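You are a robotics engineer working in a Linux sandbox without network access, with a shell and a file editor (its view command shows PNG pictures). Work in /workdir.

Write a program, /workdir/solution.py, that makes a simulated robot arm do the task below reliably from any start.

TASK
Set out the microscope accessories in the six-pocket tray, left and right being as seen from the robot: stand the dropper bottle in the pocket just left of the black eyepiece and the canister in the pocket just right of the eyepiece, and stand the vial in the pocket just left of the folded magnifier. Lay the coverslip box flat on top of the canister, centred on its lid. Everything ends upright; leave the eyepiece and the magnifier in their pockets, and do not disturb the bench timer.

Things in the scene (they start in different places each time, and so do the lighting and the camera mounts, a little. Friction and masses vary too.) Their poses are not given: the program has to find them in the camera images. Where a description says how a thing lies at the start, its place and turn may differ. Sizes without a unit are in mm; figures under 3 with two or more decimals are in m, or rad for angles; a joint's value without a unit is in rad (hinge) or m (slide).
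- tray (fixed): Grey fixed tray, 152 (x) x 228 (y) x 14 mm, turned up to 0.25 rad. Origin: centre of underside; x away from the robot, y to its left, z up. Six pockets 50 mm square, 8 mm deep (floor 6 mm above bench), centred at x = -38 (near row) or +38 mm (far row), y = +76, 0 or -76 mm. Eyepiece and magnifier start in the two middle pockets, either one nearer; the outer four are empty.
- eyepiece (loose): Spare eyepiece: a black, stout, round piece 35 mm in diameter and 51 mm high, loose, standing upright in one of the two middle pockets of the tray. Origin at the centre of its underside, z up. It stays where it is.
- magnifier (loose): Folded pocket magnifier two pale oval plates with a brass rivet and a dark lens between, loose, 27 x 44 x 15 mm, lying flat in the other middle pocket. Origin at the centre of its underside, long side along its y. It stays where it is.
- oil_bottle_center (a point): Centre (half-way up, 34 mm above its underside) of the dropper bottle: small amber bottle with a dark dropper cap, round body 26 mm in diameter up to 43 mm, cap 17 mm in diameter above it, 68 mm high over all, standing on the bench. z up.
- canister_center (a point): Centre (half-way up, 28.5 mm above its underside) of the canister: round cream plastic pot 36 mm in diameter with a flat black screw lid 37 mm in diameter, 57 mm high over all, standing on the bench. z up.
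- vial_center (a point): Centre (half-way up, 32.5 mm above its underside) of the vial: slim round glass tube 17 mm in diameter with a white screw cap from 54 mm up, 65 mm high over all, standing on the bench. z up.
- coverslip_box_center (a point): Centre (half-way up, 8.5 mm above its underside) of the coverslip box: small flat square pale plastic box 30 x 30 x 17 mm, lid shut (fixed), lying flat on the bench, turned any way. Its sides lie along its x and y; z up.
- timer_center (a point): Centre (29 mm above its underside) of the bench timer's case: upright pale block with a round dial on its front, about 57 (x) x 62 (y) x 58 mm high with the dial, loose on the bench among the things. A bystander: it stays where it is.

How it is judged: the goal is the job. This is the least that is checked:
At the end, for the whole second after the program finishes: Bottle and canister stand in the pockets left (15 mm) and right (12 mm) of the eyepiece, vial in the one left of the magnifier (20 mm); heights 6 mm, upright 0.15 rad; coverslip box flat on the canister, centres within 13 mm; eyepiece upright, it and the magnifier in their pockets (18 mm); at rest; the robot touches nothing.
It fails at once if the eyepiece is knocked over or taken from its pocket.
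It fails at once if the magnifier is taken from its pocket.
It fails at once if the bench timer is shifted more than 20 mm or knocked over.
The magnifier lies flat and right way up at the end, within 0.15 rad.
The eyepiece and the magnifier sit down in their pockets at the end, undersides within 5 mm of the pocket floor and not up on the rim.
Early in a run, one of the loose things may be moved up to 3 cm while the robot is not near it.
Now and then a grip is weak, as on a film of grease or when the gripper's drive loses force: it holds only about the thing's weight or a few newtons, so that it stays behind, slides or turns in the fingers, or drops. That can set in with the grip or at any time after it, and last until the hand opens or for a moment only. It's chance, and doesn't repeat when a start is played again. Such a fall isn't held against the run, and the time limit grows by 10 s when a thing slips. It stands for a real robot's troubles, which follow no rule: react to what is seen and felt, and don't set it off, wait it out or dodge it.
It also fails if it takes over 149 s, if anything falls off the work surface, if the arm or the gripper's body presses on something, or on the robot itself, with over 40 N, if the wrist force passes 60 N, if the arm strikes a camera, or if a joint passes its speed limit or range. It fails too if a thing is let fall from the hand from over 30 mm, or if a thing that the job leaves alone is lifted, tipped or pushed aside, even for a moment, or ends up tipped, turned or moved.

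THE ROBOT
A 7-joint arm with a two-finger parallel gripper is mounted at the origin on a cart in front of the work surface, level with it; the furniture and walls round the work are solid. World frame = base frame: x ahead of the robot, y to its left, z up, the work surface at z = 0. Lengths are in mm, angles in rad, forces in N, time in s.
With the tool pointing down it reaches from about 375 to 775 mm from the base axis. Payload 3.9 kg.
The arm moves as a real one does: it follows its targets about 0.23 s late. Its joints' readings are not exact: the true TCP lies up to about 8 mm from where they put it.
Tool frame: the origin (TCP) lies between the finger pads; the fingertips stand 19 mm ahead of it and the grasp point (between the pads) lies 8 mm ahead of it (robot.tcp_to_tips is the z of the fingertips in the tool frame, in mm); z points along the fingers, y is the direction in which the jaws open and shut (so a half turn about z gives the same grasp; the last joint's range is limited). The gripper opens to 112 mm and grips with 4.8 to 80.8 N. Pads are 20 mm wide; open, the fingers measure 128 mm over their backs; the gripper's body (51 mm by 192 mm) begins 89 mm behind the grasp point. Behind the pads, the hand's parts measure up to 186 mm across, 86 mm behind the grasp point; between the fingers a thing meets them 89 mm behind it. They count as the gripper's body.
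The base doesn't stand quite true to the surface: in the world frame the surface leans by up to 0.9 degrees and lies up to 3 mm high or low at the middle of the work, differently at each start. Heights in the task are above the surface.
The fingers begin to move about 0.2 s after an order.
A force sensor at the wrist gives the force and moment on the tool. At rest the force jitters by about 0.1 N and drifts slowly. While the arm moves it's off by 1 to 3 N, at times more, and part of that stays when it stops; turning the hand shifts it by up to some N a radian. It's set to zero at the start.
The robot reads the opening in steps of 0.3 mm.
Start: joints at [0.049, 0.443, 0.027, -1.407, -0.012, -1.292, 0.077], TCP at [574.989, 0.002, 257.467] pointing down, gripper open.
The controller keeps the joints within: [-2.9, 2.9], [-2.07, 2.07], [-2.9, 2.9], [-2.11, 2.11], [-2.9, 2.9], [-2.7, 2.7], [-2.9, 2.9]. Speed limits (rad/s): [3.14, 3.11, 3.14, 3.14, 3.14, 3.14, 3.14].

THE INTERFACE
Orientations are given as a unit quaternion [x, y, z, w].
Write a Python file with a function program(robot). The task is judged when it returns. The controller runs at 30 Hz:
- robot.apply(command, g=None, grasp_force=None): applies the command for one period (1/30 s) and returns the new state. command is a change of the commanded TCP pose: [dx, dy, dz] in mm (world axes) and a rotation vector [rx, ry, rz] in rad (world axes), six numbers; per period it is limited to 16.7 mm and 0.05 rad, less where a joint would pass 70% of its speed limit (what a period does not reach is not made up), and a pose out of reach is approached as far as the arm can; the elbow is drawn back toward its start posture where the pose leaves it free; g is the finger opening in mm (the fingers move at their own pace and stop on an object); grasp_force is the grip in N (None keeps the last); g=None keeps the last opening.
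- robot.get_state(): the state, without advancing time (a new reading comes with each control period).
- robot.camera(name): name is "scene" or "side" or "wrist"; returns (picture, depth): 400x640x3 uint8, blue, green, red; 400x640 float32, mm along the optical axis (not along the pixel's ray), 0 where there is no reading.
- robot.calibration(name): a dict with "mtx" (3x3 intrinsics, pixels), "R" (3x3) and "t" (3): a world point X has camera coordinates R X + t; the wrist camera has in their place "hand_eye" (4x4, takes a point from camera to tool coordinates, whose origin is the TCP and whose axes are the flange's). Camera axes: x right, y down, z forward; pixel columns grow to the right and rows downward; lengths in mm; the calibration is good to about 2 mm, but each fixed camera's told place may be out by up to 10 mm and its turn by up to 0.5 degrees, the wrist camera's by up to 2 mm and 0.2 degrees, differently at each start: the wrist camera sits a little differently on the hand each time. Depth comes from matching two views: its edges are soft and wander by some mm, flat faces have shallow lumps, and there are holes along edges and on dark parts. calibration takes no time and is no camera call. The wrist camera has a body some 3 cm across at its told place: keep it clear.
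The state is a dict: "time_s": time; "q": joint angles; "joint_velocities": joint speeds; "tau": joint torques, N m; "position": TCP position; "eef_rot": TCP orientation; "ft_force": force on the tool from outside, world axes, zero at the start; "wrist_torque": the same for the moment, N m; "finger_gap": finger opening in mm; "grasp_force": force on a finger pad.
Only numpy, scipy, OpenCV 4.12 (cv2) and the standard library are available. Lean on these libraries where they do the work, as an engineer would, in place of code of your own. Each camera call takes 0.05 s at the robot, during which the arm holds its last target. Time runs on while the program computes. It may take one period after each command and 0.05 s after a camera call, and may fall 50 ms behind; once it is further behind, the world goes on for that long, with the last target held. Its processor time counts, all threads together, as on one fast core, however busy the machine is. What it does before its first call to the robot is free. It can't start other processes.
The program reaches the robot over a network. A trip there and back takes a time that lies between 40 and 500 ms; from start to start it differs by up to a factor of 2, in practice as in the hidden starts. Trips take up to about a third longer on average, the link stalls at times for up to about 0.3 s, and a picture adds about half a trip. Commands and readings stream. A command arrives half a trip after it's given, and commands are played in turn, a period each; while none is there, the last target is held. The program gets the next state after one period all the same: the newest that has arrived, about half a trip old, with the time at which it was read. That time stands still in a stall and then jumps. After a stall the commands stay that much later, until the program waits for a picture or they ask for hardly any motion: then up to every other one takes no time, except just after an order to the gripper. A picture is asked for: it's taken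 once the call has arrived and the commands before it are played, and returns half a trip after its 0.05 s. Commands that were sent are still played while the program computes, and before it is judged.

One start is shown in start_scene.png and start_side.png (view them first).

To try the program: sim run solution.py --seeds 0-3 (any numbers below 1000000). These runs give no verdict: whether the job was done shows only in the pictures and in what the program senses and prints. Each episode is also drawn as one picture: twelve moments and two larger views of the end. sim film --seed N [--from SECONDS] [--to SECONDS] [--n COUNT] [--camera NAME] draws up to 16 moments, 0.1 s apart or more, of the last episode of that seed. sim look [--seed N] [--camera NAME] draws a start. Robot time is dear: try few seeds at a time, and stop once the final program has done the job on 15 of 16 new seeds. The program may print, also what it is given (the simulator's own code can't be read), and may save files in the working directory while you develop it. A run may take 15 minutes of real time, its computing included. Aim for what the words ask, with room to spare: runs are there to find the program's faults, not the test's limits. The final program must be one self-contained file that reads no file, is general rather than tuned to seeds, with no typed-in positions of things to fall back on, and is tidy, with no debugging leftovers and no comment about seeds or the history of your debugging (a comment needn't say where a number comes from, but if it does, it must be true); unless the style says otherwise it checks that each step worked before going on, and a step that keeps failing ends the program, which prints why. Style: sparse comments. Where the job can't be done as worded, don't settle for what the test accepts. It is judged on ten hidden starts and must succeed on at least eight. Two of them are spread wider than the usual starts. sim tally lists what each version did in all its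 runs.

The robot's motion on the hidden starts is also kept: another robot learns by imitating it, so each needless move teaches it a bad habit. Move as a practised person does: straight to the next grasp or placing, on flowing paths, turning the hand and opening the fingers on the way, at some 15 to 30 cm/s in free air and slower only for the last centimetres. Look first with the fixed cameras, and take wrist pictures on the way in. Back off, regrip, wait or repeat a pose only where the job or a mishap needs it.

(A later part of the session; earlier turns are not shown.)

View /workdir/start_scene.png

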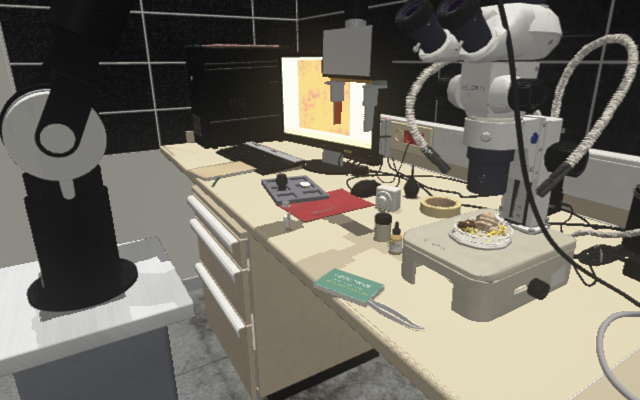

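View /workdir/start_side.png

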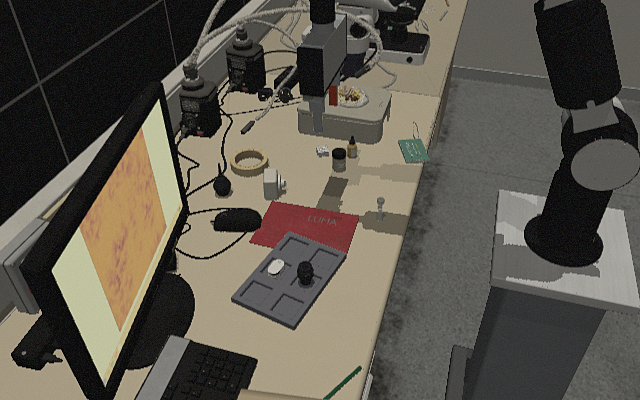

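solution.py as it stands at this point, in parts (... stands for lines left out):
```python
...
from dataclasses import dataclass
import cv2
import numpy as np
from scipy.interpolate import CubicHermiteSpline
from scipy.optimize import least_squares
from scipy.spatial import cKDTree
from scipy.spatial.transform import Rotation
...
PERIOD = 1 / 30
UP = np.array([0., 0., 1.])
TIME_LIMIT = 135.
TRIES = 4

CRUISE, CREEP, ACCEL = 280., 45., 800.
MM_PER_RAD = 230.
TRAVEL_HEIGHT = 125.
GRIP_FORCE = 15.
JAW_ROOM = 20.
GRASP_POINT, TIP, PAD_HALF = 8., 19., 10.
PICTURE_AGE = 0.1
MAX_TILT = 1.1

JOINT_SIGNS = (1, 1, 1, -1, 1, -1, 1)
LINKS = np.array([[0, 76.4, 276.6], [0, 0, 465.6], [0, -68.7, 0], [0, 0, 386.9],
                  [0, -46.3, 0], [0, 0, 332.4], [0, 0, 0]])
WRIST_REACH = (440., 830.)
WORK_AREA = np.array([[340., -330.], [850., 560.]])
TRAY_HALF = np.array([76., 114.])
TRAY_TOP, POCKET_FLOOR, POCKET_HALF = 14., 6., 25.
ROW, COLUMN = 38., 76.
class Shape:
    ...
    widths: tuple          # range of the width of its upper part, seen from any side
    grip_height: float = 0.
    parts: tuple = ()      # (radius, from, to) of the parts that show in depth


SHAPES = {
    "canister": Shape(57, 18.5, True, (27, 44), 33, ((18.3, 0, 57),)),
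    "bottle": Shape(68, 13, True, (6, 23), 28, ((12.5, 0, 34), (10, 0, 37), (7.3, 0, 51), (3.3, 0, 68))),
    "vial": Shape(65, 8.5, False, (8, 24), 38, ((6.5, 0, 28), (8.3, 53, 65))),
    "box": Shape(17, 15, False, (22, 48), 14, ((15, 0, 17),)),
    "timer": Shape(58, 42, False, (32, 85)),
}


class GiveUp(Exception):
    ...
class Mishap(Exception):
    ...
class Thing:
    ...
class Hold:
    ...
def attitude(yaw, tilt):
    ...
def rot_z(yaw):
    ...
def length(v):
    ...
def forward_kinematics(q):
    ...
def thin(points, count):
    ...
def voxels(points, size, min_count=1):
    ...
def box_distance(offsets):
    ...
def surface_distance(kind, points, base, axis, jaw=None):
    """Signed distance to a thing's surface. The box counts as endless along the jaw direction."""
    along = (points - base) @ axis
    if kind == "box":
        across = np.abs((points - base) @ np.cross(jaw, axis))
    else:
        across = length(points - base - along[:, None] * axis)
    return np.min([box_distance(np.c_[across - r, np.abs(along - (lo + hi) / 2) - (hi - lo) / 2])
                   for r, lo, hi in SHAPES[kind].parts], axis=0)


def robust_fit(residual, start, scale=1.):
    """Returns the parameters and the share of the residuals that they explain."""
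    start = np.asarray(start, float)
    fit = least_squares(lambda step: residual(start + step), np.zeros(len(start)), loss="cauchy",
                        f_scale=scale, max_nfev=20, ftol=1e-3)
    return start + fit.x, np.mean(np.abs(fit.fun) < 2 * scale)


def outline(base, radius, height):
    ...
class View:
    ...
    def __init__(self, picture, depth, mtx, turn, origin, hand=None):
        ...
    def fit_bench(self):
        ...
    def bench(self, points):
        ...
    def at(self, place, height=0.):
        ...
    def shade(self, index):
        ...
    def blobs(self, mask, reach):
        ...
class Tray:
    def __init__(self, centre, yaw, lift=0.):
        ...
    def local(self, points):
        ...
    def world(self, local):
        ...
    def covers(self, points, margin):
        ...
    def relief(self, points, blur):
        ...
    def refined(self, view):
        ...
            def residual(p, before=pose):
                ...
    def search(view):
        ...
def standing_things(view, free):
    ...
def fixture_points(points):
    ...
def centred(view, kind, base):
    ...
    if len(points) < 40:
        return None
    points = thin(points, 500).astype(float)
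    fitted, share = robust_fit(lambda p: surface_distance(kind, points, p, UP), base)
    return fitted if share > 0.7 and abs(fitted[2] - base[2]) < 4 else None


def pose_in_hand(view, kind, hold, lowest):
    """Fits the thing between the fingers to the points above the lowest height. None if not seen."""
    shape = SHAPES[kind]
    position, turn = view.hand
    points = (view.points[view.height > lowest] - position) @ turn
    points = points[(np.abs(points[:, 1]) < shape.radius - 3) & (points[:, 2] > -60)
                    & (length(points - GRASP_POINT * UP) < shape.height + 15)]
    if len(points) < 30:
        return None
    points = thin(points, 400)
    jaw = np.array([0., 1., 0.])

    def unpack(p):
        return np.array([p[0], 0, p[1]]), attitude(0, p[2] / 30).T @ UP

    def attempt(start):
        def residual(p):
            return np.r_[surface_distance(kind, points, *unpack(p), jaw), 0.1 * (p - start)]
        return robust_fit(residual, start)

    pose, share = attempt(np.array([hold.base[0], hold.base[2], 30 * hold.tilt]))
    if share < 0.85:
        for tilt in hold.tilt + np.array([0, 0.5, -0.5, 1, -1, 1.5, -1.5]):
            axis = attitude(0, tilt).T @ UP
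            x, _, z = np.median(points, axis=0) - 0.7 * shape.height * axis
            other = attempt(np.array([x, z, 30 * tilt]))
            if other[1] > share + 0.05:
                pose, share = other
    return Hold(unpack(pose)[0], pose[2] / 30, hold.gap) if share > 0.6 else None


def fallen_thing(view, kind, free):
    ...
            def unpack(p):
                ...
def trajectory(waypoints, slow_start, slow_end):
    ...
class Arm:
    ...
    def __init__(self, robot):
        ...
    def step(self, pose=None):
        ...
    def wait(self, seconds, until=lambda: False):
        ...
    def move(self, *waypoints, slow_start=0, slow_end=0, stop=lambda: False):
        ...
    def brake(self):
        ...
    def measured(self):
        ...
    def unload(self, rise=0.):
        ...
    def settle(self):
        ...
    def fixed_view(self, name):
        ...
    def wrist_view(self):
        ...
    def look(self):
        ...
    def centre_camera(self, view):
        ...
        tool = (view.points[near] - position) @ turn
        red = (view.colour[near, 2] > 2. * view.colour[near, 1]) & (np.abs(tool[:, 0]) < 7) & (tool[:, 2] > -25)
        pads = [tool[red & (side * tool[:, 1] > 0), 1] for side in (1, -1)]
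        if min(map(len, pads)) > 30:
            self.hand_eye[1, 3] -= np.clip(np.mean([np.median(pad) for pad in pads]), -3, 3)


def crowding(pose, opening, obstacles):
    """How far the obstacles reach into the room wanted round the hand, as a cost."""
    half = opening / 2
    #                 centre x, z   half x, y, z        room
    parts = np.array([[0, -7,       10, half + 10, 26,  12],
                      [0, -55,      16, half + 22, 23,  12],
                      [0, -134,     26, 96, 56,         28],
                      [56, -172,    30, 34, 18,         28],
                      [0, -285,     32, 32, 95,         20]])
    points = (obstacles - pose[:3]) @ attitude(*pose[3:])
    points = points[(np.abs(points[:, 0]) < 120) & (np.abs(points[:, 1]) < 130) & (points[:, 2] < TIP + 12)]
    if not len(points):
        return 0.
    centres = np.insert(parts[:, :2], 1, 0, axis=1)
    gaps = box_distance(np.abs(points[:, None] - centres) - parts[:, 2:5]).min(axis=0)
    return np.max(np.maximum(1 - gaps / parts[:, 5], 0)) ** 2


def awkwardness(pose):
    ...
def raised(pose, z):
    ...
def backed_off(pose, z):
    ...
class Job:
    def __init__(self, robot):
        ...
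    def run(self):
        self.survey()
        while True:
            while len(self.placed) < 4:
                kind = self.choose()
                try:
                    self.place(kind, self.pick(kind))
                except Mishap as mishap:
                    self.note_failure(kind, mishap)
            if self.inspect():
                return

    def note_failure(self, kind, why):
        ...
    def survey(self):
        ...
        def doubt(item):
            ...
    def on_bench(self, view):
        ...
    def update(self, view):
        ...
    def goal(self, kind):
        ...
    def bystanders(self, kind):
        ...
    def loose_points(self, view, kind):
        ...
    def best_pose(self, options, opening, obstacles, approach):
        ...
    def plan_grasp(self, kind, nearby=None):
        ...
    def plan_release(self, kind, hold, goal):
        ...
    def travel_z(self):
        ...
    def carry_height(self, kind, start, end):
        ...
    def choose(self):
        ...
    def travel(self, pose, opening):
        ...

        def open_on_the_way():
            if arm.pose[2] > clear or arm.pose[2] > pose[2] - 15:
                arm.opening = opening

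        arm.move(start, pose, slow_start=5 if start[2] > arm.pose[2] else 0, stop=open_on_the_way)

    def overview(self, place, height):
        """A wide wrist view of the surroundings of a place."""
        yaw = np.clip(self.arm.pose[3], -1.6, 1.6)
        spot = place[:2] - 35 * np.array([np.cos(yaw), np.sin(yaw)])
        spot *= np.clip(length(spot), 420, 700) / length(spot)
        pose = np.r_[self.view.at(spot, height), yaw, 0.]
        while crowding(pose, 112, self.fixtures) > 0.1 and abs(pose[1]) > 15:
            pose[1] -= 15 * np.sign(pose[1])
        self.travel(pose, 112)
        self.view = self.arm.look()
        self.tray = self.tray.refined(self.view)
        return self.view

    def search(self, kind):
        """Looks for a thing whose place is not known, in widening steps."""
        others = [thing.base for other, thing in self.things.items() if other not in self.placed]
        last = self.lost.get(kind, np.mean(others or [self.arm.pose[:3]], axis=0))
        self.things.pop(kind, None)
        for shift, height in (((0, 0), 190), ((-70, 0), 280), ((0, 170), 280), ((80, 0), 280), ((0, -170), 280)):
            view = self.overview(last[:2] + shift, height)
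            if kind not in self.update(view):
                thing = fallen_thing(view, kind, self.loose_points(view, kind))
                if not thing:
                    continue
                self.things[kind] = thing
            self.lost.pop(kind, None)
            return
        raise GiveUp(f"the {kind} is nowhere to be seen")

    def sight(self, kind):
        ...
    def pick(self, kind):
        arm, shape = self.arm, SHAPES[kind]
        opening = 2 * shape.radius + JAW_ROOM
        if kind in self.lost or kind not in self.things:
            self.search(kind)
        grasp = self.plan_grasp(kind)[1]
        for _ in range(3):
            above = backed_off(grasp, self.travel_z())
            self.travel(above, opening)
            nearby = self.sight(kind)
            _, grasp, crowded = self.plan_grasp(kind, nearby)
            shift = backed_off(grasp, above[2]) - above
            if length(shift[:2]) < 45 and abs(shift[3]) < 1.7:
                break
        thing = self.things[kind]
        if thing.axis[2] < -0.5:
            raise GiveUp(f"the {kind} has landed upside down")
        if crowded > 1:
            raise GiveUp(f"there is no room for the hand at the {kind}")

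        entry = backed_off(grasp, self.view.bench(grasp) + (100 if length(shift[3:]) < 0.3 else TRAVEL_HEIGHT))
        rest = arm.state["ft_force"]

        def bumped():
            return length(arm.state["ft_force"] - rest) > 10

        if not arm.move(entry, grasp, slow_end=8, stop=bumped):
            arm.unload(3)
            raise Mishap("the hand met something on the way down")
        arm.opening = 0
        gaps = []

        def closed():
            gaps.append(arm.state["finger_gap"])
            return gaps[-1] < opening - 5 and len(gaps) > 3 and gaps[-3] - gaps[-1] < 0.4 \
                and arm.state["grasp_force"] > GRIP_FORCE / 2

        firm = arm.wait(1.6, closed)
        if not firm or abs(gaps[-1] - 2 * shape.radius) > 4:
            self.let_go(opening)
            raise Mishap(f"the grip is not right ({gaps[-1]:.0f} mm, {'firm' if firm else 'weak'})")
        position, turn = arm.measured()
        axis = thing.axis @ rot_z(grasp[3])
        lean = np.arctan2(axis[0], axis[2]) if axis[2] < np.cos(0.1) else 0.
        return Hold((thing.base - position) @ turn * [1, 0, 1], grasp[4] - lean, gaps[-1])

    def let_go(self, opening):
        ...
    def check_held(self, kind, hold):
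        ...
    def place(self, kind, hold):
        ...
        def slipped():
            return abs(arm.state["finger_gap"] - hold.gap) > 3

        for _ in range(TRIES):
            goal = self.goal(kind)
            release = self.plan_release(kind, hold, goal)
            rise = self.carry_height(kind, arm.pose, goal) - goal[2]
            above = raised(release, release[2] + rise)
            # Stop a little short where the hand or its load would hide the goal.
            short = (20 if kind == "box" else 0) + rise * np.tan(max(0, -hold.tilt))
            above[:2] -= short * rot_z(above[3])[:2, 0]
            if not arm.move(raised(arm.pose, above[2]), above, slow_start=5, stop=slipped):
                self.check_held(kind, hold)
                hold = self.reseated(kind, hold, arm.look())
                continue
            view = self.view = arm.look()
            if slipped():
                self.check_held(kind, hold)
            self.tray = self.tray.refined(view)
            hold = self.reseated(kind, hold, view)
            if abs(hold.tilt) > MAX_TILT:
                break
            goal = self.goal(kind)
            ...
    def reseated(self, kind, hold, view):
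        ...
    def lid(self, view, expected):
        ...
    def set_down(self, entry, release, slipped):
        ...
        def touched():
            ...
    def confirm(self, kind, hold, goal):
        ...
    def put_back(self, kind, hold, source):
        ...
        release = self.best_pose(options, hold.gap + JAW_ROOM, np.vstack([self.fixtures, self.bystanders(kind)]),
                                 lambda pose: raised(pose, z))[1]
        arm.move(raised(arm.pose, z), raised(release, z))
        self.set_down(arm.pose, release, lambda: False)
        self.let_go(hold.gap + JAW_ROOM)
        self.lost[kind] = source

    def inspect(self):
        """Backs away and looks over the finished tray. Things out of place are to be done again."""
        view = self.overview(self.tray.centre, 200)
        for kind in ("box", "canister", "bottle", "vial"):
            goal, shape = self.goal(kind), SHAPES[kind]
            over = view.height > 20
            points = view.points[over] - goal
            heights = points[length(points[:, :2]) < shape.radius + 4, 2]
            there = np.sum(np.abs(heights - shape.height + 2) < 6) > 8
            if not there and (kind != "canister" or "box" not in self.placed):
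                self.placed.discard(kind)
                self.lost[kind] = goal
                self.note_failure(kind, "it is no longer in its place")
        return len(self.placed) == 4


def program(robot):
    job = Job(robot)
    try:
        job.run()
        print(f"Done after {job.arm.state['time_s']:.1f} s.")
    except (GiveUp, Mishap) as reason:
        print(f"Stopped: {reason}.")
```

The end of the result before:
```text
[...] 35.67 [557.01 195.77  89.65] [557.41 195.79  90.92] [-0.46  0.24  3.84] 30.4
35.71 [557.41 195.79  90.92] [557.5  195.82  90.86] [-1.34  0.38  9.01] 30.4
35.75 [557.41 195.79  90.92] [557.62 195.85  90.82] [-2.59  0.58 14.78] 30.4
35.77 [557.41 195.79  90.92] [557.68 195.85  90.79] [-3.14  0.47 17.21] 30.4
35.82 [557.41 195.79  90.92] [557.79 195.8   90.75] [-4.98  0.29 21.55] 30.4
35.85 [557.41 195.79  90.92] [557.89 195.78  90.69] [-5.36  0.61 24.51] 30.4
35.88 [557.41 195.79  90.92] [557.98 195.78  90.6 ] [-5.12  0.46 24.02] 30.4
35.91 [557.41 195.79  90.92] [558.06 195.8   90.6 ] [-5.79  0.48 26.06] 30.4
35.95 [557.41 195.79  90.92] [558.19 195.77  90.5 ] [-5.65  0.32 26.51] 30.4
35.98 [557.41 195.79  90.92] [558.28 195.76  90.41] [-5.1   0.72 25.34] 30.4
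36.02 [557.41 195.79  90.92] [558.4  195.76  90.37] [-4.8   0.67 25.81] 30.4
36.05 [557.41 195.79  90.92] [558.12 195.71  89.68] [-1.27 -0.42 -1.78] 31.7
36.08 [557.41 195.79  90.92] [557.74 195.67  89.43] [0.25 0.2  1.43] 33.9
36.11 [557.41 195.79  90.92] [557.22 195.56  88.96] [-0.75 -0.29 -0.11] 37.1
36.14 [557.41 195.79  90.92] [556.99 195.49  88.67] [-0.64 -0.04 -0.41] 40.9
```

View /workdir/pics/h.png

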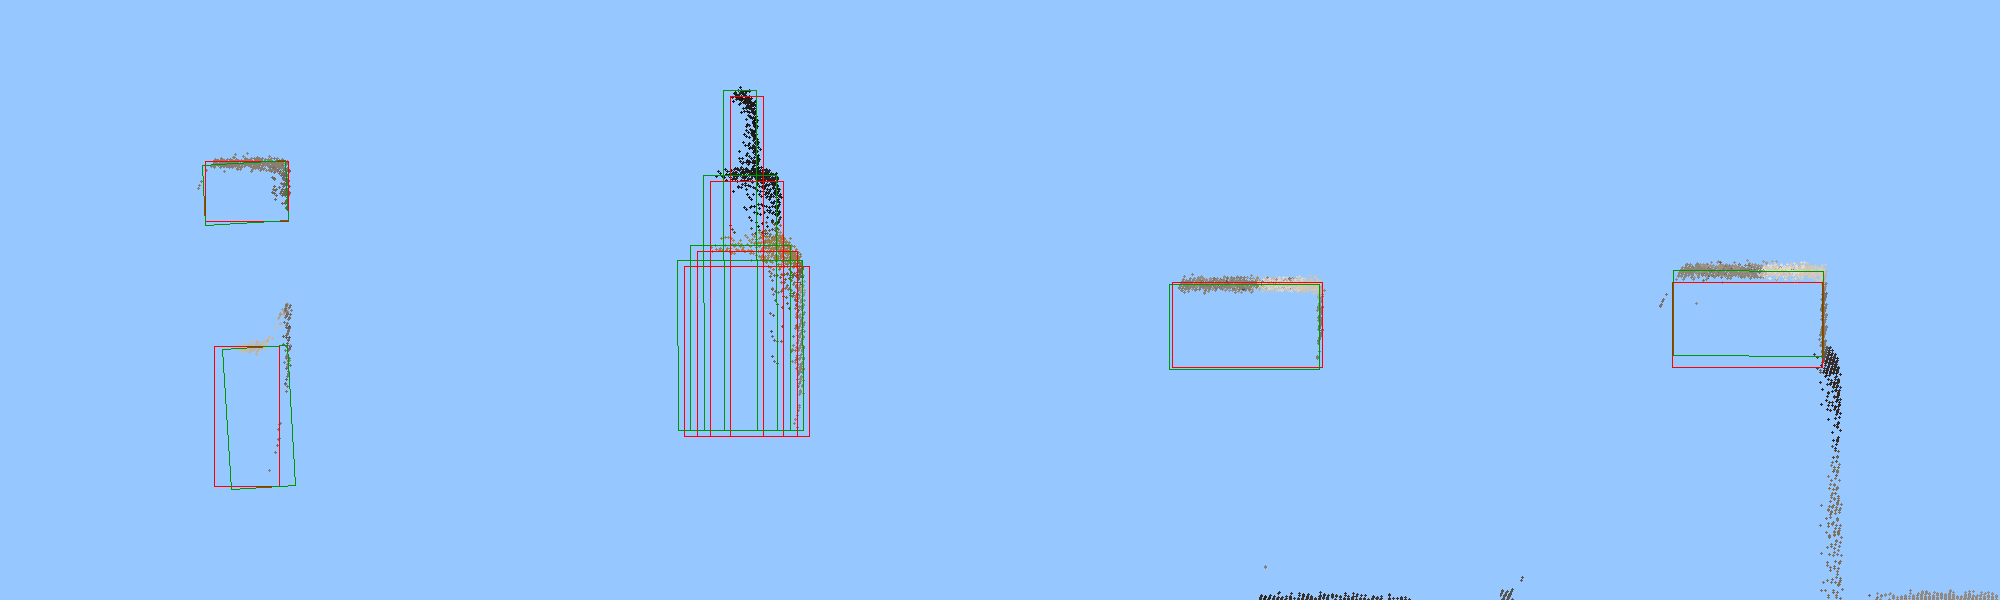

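```bash
cd /workdir; cat > ed.py <<'E'
s=open('solution.py').read()
def rep(a,b):
    global s
    assert s.count(a)==1,(s.count(a),a)
    s=s.replace(a,b)
def between(a,b,new):
    global s
    i=s.index(a);j=s.index(b,i);s=s[:i]+new+s[j:]
def save(): open('solution.py','w').write(s)
E
python3 - <<'E'
from ed import *
rep("GRIP_FORCE = 15.","GRIP_FORCE = 11.")
rep("((12.5, 0, 34), (10, 0, 37), (7.3, 0, 51), (3.3, 0, 68))","((12.2, 0, 34), (10, 34, 37), (7.3, 37, 52), (3.3, 52, 68))")
rep("((6.5, 0, 28), (8.3, 53, 65))","((6.5, 0, 28), (8.3, 19, 37), (8.3, 53, 65))")
between("    return np.min([box_distance(np.c_[across","\n\ndef robust_fit","""    radius, low, high = np.array(SHAPES[kind].parts).T[:, :, None]
    gaps = box_distance(np.stack([across - radius, np.abs(along - (low + high) / 2) - (high - low) / 2], axis=-1))
    return gaps[np.abs(gaps).argmin(axis=0), np.arange(len(points))]
""")
rep("""        if not arm.move(entry, grasp, slow_end=8, stop=bumped):
            arm.unload(3)
            raise Mishap("the hand met something on the way down")
        arm.opening = 0
""","""        # Aiming a little deep and easing back keeps the lagging arm from pressing on what it holds.
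        if not arm.move(entry, grasp - [0, 0, 1.5, 0, 0], slow_end=8, stop=bumped):
            arm.unload(3)
            raise Mishap("the hand met something on the way down")
        arm.opening = 0
        arm.wait(0.1)
        arm.step(grasp)
""")
rep('''def pose_in_hand(''','''def seen_through(view, kind, base):
    """True if the camera sees past the place where the top of a standing thing should be."""
    level = base[2] + (34 if kind == "bottle" else SHAPES[kind].height)
    points = view.points[::2]
    points = points[points[:, 2] < level + 36]
    crossing = view.origin + (points - view.origin) * ((level - view.origin[2]) / (points[:, 2:] - view.origin[2]))
    stops = points[length(crossing[:, :2] - base[:2]) < 9, 2]
    return len(stops) > 40 and np.mean(stops > level - 6) < 0.15


def pose_in_hand(''')
between('''    def inspect(self):''',"\n\ndef program",'''    def still_placed(self, view):
        """Takes whatever has left its place off the list of things done."""
        for kind in sorted(self.placed):
            if seen_through(view, kind, self.goal(kind)):
                self.placed.remove(kind)
                self.lost[kind] = self.goal(kind)
                self.note_failure(kind, "it is no longer in its place")
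''')
rep("""            if self.inspect():
                return
""","""            self.still_placed(self.overview(self.tray.centre, 190, self.arm.opening))
            if len(self.placed) == 4:
                return
""")
rep("def overview(self, place, height):","def overview(self, place, height, opening):")
rep("self.travel(pose, 112)","self.travel(pose, opening)")
rep("crowding(pose, 112,","crowding(pose, opening,")
rep("self.overview(last[:2] + shift, height)","self.overview(last[:2] + shift, height, 100)")
rep("""            if abs(hold.tilt) > MAX_TILT:
                break
""","""            self.still_placed(view)
            if abs(hold.tilt) > MAX_TILT or (kind == "box" and "canister" not in self.placed):
                break
""")
save()
E
cat solution.py rec_tail.py > dev.py; sim run dev.py --seeds 2-7
```

```text
seed 2: ran (39.91 s, 0.78 s of it while the program computed)
  peaks (forces smoothed over 0.04 s; joint_speed as a share of its limit): {'wrist_N': 16.55, 'joint_speed': 0.31}
  printed:
        2.07 sight ('bottle', array([612.58, -84.66,   1.84]), array([0., 0., 1.]))
        3.47 pick ('bottle', array([612.58, -84.66,  37.84,   0.  ,   0.  ]), array([-0.63,  0.  , 36.89]), 0.0, 25.7)
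        6.12 pose_in_hand (array([-0.35,  0.  , 36.8 ]), 0.028)
        7.78 set_down (True, array([539.94, 326.86,  48.82,   0.  ,   0.  ]), array([ 0.57, -0.11,  0.17]), array([486.26, 260.48]), -0.211, 0.2)
        8.38 pose_in_hand (array([-0.01,  0.  , 36.51]), 0.03)
        11.77 sight ('canister', array([ 610.41, -202.57,    0.31]), array([0., 0., 1.]))
        13.3 pick ('canister', array([ 610.92, -200.65,   41.06,    1.31,    0.25]), array([ 9.43, -0.  , 40.92]), 0.25, 36.6)
        16.23 pose_in_hand (array([10.03,  0.  , 41.04]), 0.259)
        17.94 set_down (True, array([510.2 , 177.69,  50.87,   1.31,   0.25]), array([ 0.8 , -0.97,  0.17]), array([488.4 , 258.92]), -0.207, 0.2)
        18.78 pose_in_hand (array([10.29,  0.  , 40.67]), 0.264)
        21.43 sight ('vial', array([ 507.88, -192.  ,   -0.38]), array([0., 0., 1.]))
        22.79 pick ('vial', array([ 507.88, -192.  ,   45.62,    1.31,    0.  ]), array([-0.33, -0.  , 46.78]), 0.0, 16.5)
        25.95 pose_in_hand (array([ 0.61,  0.  , 46.4 ]), 0.025)
        27.76 set_down (True, array([466.59, 340.72,  58.46,   1.31,   0.  ]), array([ 0.12, -0.32, -0.46]), array([487.97, 258.19]), -0.208, 0.2)
        28.35 pose_in_hand (array([ 1.63,  0.  , 46.38]), 0.05)
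        31.23 sight ('box', array([679.47,  -9.7 ,   3.07]), array([0., 0., 1.]))
        32.7 pick ('box', array([679.47,  -9.7 ,  25.07,   0.93,   0.  ]), array([-0.21, -0.  , 22.75]), 0.0, 30.6)
        34.86 pose_in_hand (array([-1.06,  0.  , 23.4 ]), 0.026)
        34.86 lid [-0.15  0.09 -0.19]
        36.33 set_down (True, array([511.99, 175.18,  89.47,   0.93,   0.  ]), array([0.34, 1.04, 0.09]), array([490.48, 257.13]), -0.207, 0.2)
        36.97 pose_in_hand (array([-1.17,  0.  , 23.  ]), 0.032)
    Done 38.5
    /workdir/d/r_490_258.pkl
seed 3: ran (41.67 s, 1.12 s of it while the program computed)
  peaks (forces smoothed over 0.04 s; joint_speed as a share of its limit): {'wrist_N': 6.95, 'joint_speed': 0.3}
  printed:
        2.45 sight ('bottle', array([663.3 , -84.45,   5.02]), array([0., 0., 1.]))
        3.89 pick ('bottle', array([663.3 , -84.45,  41.02,   0.  ,   0.  ]), array([-0.69,  0.  , 36.85]), 0.0, 25.7)
        6.68 pose_in_hand (array([-0.7 ,  0.  , 36.62]), 0.025)
        8.62 set_down (True, array([575.08, 364.46,  49.  ,   0.  ,   0.  ]), array([ 0.85, -0.51, -0.3 ]), array([539.28, 287.08]), 0.038, 0.1)
        9.24 pose_in_hand (array([-0.56,  0.  , 36.31]), 0.015)
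        11.68 sight ('vial', array([446.65,   5.62,   0.78]), array([0., 0., 1.]))
        13.04 pick ('vial', array([446.65,   5.62,  46.78,   0.  ,   0.  ]), array([-0.68, -0.  , 47.11]), 0.0, 16.5)
        15.39 pose_in_hand (array([ 0.88,  0.  , 47.42]), 0.034)
        17.18 set_down (True, array([498.69, 361.41,  57.59,   0.  ,   0.  ]), array([ 0.79, -0.32, -0.25]), array([538.7 , 286.82]), 0.036, 0.1)
        17.86 pose_in_hand (array([ 1.2,  0. , 47.3]), 0.036)
        20.65 sight ('canister', array([ 596.92, -121.98,    3.75]), array([0., 0., 1.]))
        22.05 pick ('canister', array([ 596.92, -121.98,   44.75,    0.  ,    0.  ]), array([-0.56, -0.  , 41.82]), 0.0, 36.6)
    22.9 s, canister: it slipped out of the fingers
        25.22 sight ('canister', array([ 595.13, -120.86,    4.19]), array([0., 0., 1.]))
        26.61 pick ('canister', array([ 595.13, -120.86,   45.19,    0.  ,    0.  ]), array([-0.78,  0.  , 41.85]), 0.0, 36.6)
        28.98 pose_in_hand (array([-0.04,  0.  , 43.31]), 0.017)
        30.48 set_down (True, array([582.67, 210.84,  53.  ,   0.  ,   0.  ]), array([ 0.83, -0.36,  0.47]), array([541.  , 285.32]), 0.038, 0.2)
        31.12 pose_in_hand (array([ 0.2 ,  0.  , 42.96]), 0.022)
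        33.09 sight ('box', array([643.41,  19.15,   4.88]), array([0., 0., 1.]))
        34.57 pick ('box', array([643.41,  19.15,  26.88,   0.5 ,   0.  ]), array([-0.38, -0.  , 23.05]), 0.0, 30.4)
        36.5 pose_in_hand (array([-1.19,  0.  , 23.87]), 0.036)
        36.5 lid [ 1.26  0.01 -0.53]
        38.07 set_down (True, array([583.61, 210.59,  90.79,   0.5 ,   0.  ]), array([ 0.96, -0.46,  0.03]), array([541.32, 284.98]), 0.036, 0.2)
        38.79 pose_in_hand (array([-0.43,  0.  , 22.96]), 0.034)
    Done 40.2083
    /workdir/d/r_541_287.pkl
seed 4: ran (38.53 s, 0.94 s of it while the program computed)
  peaks (forces smoothed over 0.04 s; joint_speed as a share of its limit): {'wrist_N': 21.22, 'joint_speed': 0.35}
  printed:
        2.27 sight ('vial', array([602.33, -26.43,   7.34]), array([0., 0., 1.]))
        3.64 pick ('vial', array([602.33, -26.43,  53.34,   0.  ,   0.  ]), array([-0.51, -0.  , 46.9 ]), 0.0, 16.5)
        6.38 pose_in_hand (array([ 0.63,  0.  , 47.72]), 0.018)
        8.07 set_down (True, array([480.17, 334.11,  60.14,   0.  ,   0.  ]), array([ 0.52, -0.07,  0.1 ]), array([500.79, 251.81]), -0.212, 0.1)
        8.7 pose_in_hand (array([ 0.81,  0.  , 47.18]), 0.016)
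        11.31 sight ('bottle', array([567.37, -71.33,   7.2 ]), array([0., 0., 1.]))
        12.74 pick ('bottle', array([567.37, -71.33,  43.2 ,   0.  ,   0.  ]), array([-0.59, -0.  , 36.86]), 0.0, 25.7)
        15.31 pose_in_hand (array([-1.03,  0.  , 36.84]), 0.004)
        17.14 set_down (True, array([554.79, 318.03,  49.78,   0.  ,   0.  ]), array([ 0.87, -0.45, -0.06]), array([501.14, 251.67]), -0.211, 0.1)
        17.77 pose_in_hand (array([-0.67,  0.  , 36.89]), -0.003)
        20.92 sight ('canister', array([ 507.61, -165.83,    8.02]), array([0., 0., 1.]))
        22.34 pick ('canister', array([ 507.61, -165.83,   49.02,    1.31,    0.  ]), array([ 0.4 , -0.  , 41.98]), 0.0, 36.6)
        24.72 pose_in_hand (array([-0.84,  0.  , 43.05]), -0.012)
        26.42 set_down (True, array([523.88, 166.35,  55.22,   1.31,   0.  ]), array([ 0.13, -0.41, -0.1 ]), array([502.8 , 249.03]), -0.212, 0.1)
        27.16 pose_in_hand (array([ 0.11,  0.  , 42.67]), 0.004)
        29.52 sight ('box', array([ 639.81, -124.63,    7.09]), array([0., 0., 1.]))
        30.99 pick ('box', array([ 639.81, -124.63,   29.09,    0.5 ,    0.  ]), array([-0.33, -0.  , 22.38]), 0.0, 30.4)
        33.36 pose_in_hand (array([-1.87,  0.  , 23.02]), 0.011)
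        33.36 lid [-0.13 -1.29 -0.57]
        34.93 set_down (True, array([524.18, 166.17,  91.97,   0.5 ,   0.  ]), array([ 0.54,  0.46, -0.04]), array([502.75, 249.57]), -0.211, 0.1)
        35.62 pose_in_hand (array([-1.75,  0.  , 22.64]), 0.007)
    Done 37.0417
    /workdir/d/r_502_251.pkl
seed 5: ran (39.99 s, 1.16 s of it while the program computed)
  peaks (forces smoothed over 0.04 s; joint_speed as a share of its limit): {'wrist_N': 23.92, 'joint_speed': 0.23}
  printed:
        2.73 sight ('bottle', array([471.73,   8.9 ,   2.43]), array([0., 0., 1.]))
        4.12 pick ('bottle', array([471.73,   8.9 ,  38.43,   0.  ,   0.  ]), array([-0.39, -0.  , 36.71]), 0.0, 25.7)
        6.57 pose_in_hand (array([-0.59,  0.  , 37.43]), 0.023)
        8.2 set_down (True, array([539.9 , 348.24,  50.24,   0.  ,   0.  ]), array([ 0.91, -0.36,  0.39]), array([568.56, 268.39]), -0.115, 0.1)
        8.78 pose_in_hand (array([-0.72,  0.  , 36.94]), 0.013)
        11.19 sight ('vial', array([612.72, -24.39,   2.26]), array([0., 0., 1.]))
        12.61 pick ('vial', array([612.72, -24.39,  48.26,   0.  ,   0.  ]), array([-0.63, -0.  , 46.92]), 0.0, 16.8)
        14.95 pose_in_hand (array([ 3.51,  0.  , 48.46]), 0.089)
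    14.9 s, vial: it has moved in the fingers
        16.94 set_down (True, array([616.05, 339.77,  62.25,   0.  ,   0.09]), array([ 0.3 ,  0.23, -0.74]), array([568.96, 268.51]), -0.112, 0.1)
        17.57 pose_in_hand (array([ 2.59,  0.  , 48.4 ]), 0.104)
        20.58 sight ('canister', array([ 611.94, -154.99,    0.51]), array([0., 0., 1.]))
        21.98 pick ('canister', array([ 611.94, -154.99,   41.51,   -1.05,    0.  ]), array([-0.28,  0.  , 41.13]), 0.0, 36.6)
        24.33 pose_in_hand (array([-0.19,  0.  , 41.43]), -0.012)
        26.07 set_down (True, array([524.13, 194.6 ,  51.95,  -1.05,   0.  ]), array([ 0.55, -0.38, -0.37]), array([570.53, 265.93]), -0.116, 0.1)
        26.71 pose_in_hand (array([-0.8 ,  0.  , 41.31]), -0.027)
        29.55 sight ('box', array([ 613.49, -198.72,   -0.52]), array([0., 0., 1.]))
        31.05 pick ('box', array([ 611.23, -195.62,   23.95,   -0.94,   -0.5 ]), array([-9.53, -0.  , 23.82]), -0.5, 30.4)
        34.53 pose_in_hand (array([-9.42,  0.  , 24.03]), -0.497)
        34.53 lid [ 1.7   0.8  -0.49]
        36.08 set_down (True, array([520.51, 201.44,  90.55,  -0.94,  -0.5 ]), array([ 0.51, -0.07,  0.36]), array([566.69, 269.58]), -0.109, 0.2)
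        36.78 pose_in_hand (array([-8.33,  0.  , 22.54]), -0.511)
    Done 38.6
    /workdir/d/r_569_269.pkl
seed 6: ran (44.33 s, 1.05 s of it while the program computed)
  peaks (forces smoothed over 0.04 s; joint_speed as a share of its limit): {'wrist_N': 21.61, 'joint_speed': 0.31}
  printed:
        2.02 sight ('bottle', array([560.05, -57.98,   9.9 ]), array([0., 0., 1.]))
        3.42 pick ('bottle', array([560.05, -57.98,  45.9 ,   0.  ,   0.  ]), array([-0.55, -0.  , 36.93]), 0.0, 25.7)
        6.31 pose_in_hand (array([-1.86,  0.  , 38.61]), -0.006)
        7.72 set_down (True, array([546.55, 427.52,  53.56,   0.  ,   0.  ]), array([ 1.02, -0.26,  1.61]), array([578.79, 349.13]), -0.067, 0.1)
        8.28 pose_in_hand (array([-1.58,  0.  , 38.17]), -0.009)
        11.32 sight ('canister', array([660.03, -94.11,   7.63]), array([0., 0., 1.]))
        12.69 pick ('canister', array([660.03, -94.11,  48.63,   0.  ,   0.  ]), array([-0.59,  0.  , 41.27]), 0.0, 36.6)
        15.37 pose_in_hand (array([-0.94,  0.  , 41.85]), 0.001)
        17.03 set_down (True, array([538.08, 274.65,  57.06,   0.  ,   0.  ]), array([ 0.71, -0.32, -0.2 ]), array([580.32, 348.03]), -0.065, 0.1)
        17.87 pose_in_hand (array([-1.27,  0.  , 41.74]), -0.008)
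        22.82 sight ('vial', array([ 471.87, -227.1 ,    7.73]), array([0., 0., 1.]))
        24.19 pick ('vial', array([ 471.87, -225.12,   53.48,    1.57,    0.25]), array([12.04,  0.  , 45.28]), 0.25, 16.5)
        28.42 pose_in_hand (array([12.31,  0.  , 45.23]), 0.27)
        30.25 set_down (True, array([621.9 , 422.47,  61.47,   1.57,   0.25]), array([ 0.39, -0.18, -0.1 ]), array([579.13, 349.52]), -0.064, 0.2)
        30.84 pose_in_hand (array([12.77,  0.  , 43.85]), 0.283)
        34.89 sight ('box', array([ 615.29, -143.99,    7.46]), array([0., 0., 1.]))
        36.37 pick ('box', array([ 615.29, -143.99,   29.46,   -1.  ,    0.  ]), array([-0.1, -0. , 20.9]), 0.0, 30.4)
        39.17 pose_in_hand (array([ 0.89,  0.  , 21.47]), 0.002)
        39.17 lid [ 0.87 -1.04 -0.48]
        40.62 set_down (True, array([538.96, 274.48,  93.14,  -1.  ,   0.  ]), array([0.4 , 0.  , 0.15]), array([581.16, 348.82]), -0.069, 0.2)
        41.35 pose_in_hand (array([ 0.72,  0.  , 21.3 ]), -0.012)
    Done 42.8083
    /workdir/d/r_580_351.pkl
seed 7: ran (37.52 s, 1.04 s of it while the program computed)
  peaks (forces smoothed over 0.04 s; joint_speed as a share of its limit): {'wrist_N': 9.8, 'joint_speed': 0.23}
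  printed:
        2.33 sight ('bottle', array([715.05, -87.31,   6.53]), array([0., 0., 1.]))
        3.82 pick ('bottle', array([715.05, -87.31,  42.53,   0.  ,   0.  ]), array([-0.59,  0.  , 36.89]), 0.0, 25.7)
        6.49 pose_in_hand (array([ 0.15,  0.  , 36.96]), 0.015)
        8.22 set_down (True, array([641.77, 315.31,  53.48,   0.  ,   0.  ]), array([ 0.6 , -0.1 ,  0.34]), array([593.07, 245.27]), -0.138, 0.1)
        8.86 pose_in_hand (array([ 0.36,  0.  , 36.47]), 0.01)
        11.37 sight ('vial', array([453.27, -38.35,   3.32]), array([0., 0., 1.]))
        12.98 pick ('vial', array([453.27, -38.35,  49.32,   0.  ,   0.  ]), array([-0.64, -0.  , 47.12]), 0.0, 16.5)
        15.58 pose_in_hand (array([ 0.37,  0.  , 47.23]), 0.032)
        17.22 set_down (True, array([566.11, 326.26,  62.89,   0.  ,   0.  ]), array([ 0.58, -0.09,  0.07]), array([592.45, 245.68]), -0.141, 0.1)
        17.92 pose_in_hand (array([ 0.22,  0.  , 47.18]), 0.028)
        20.27 sight ('canister', array([587.58,  -2.84,   5.36]), array([0., 0., 1.]))
        21.7 pick ('canister', array([587.58,  -2.84,  46.36,   0.  ,   0.  ]), array([-0.43, -0.  , 41.98]), 0.0, 36.6)
        23.43 pose_in_hand (array([-0.41,  0.  , 42.22]), 0.013)
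        25.2 set_down (True, array([622.11, 162.99,  56.3 ,   0.  ,   0.  ]), array([ 0.52,  0.1 , -0.33]), array([594.26, 243.42]), -0.135, 0.2)
        25.94 pose_in_hand (array([-0.82,  0.  , 42.13]), 0.007)
        28.27 sight ('box', array([ 471.42, -133.57,    2.42]), array([0., 0., 1.]))
        29.73 pick ('box', array([ 471.42, -133.57,   24.42,   -0.26,    0.  ]), array([-0.66, -0.  , 23.18]), 0.0, 30.4)
        32.2 pose_in_hand (array([-1.25,  0.  , 23.88]), 0.015)
        32.2 lid [ 0.73  0.79 -0.39]
        33.82 set_down (True, array([622.67, 164.3 ,  94.19,  -0.26,   0.  ]), array([0.68, 0.05, 0.17]), array([594.05, 244.16]), -0.137, 0.2)
        34.51 pose_in_hand (array([-1.25,  0.  , 23.32]), 0.009)
    Done 36.0083
    /workdir/d/r_594_246.pkl
seed 2 drawn, picture: /workdir/pics/film_17_2.png
seed 3 drawn, picture: /workdir/pics/film_17_3.png
seed 4 drawn, picture: /workdir/pics/film_17_4.png
seed 5 drawn, picture: /workdir/pics/film_17_5.png
seed 6 drawn, picture: /workdir/pics/film_17_6.png
seed 7 drawn, picture: /workdir/pics/film_17_7.png
6 run
```

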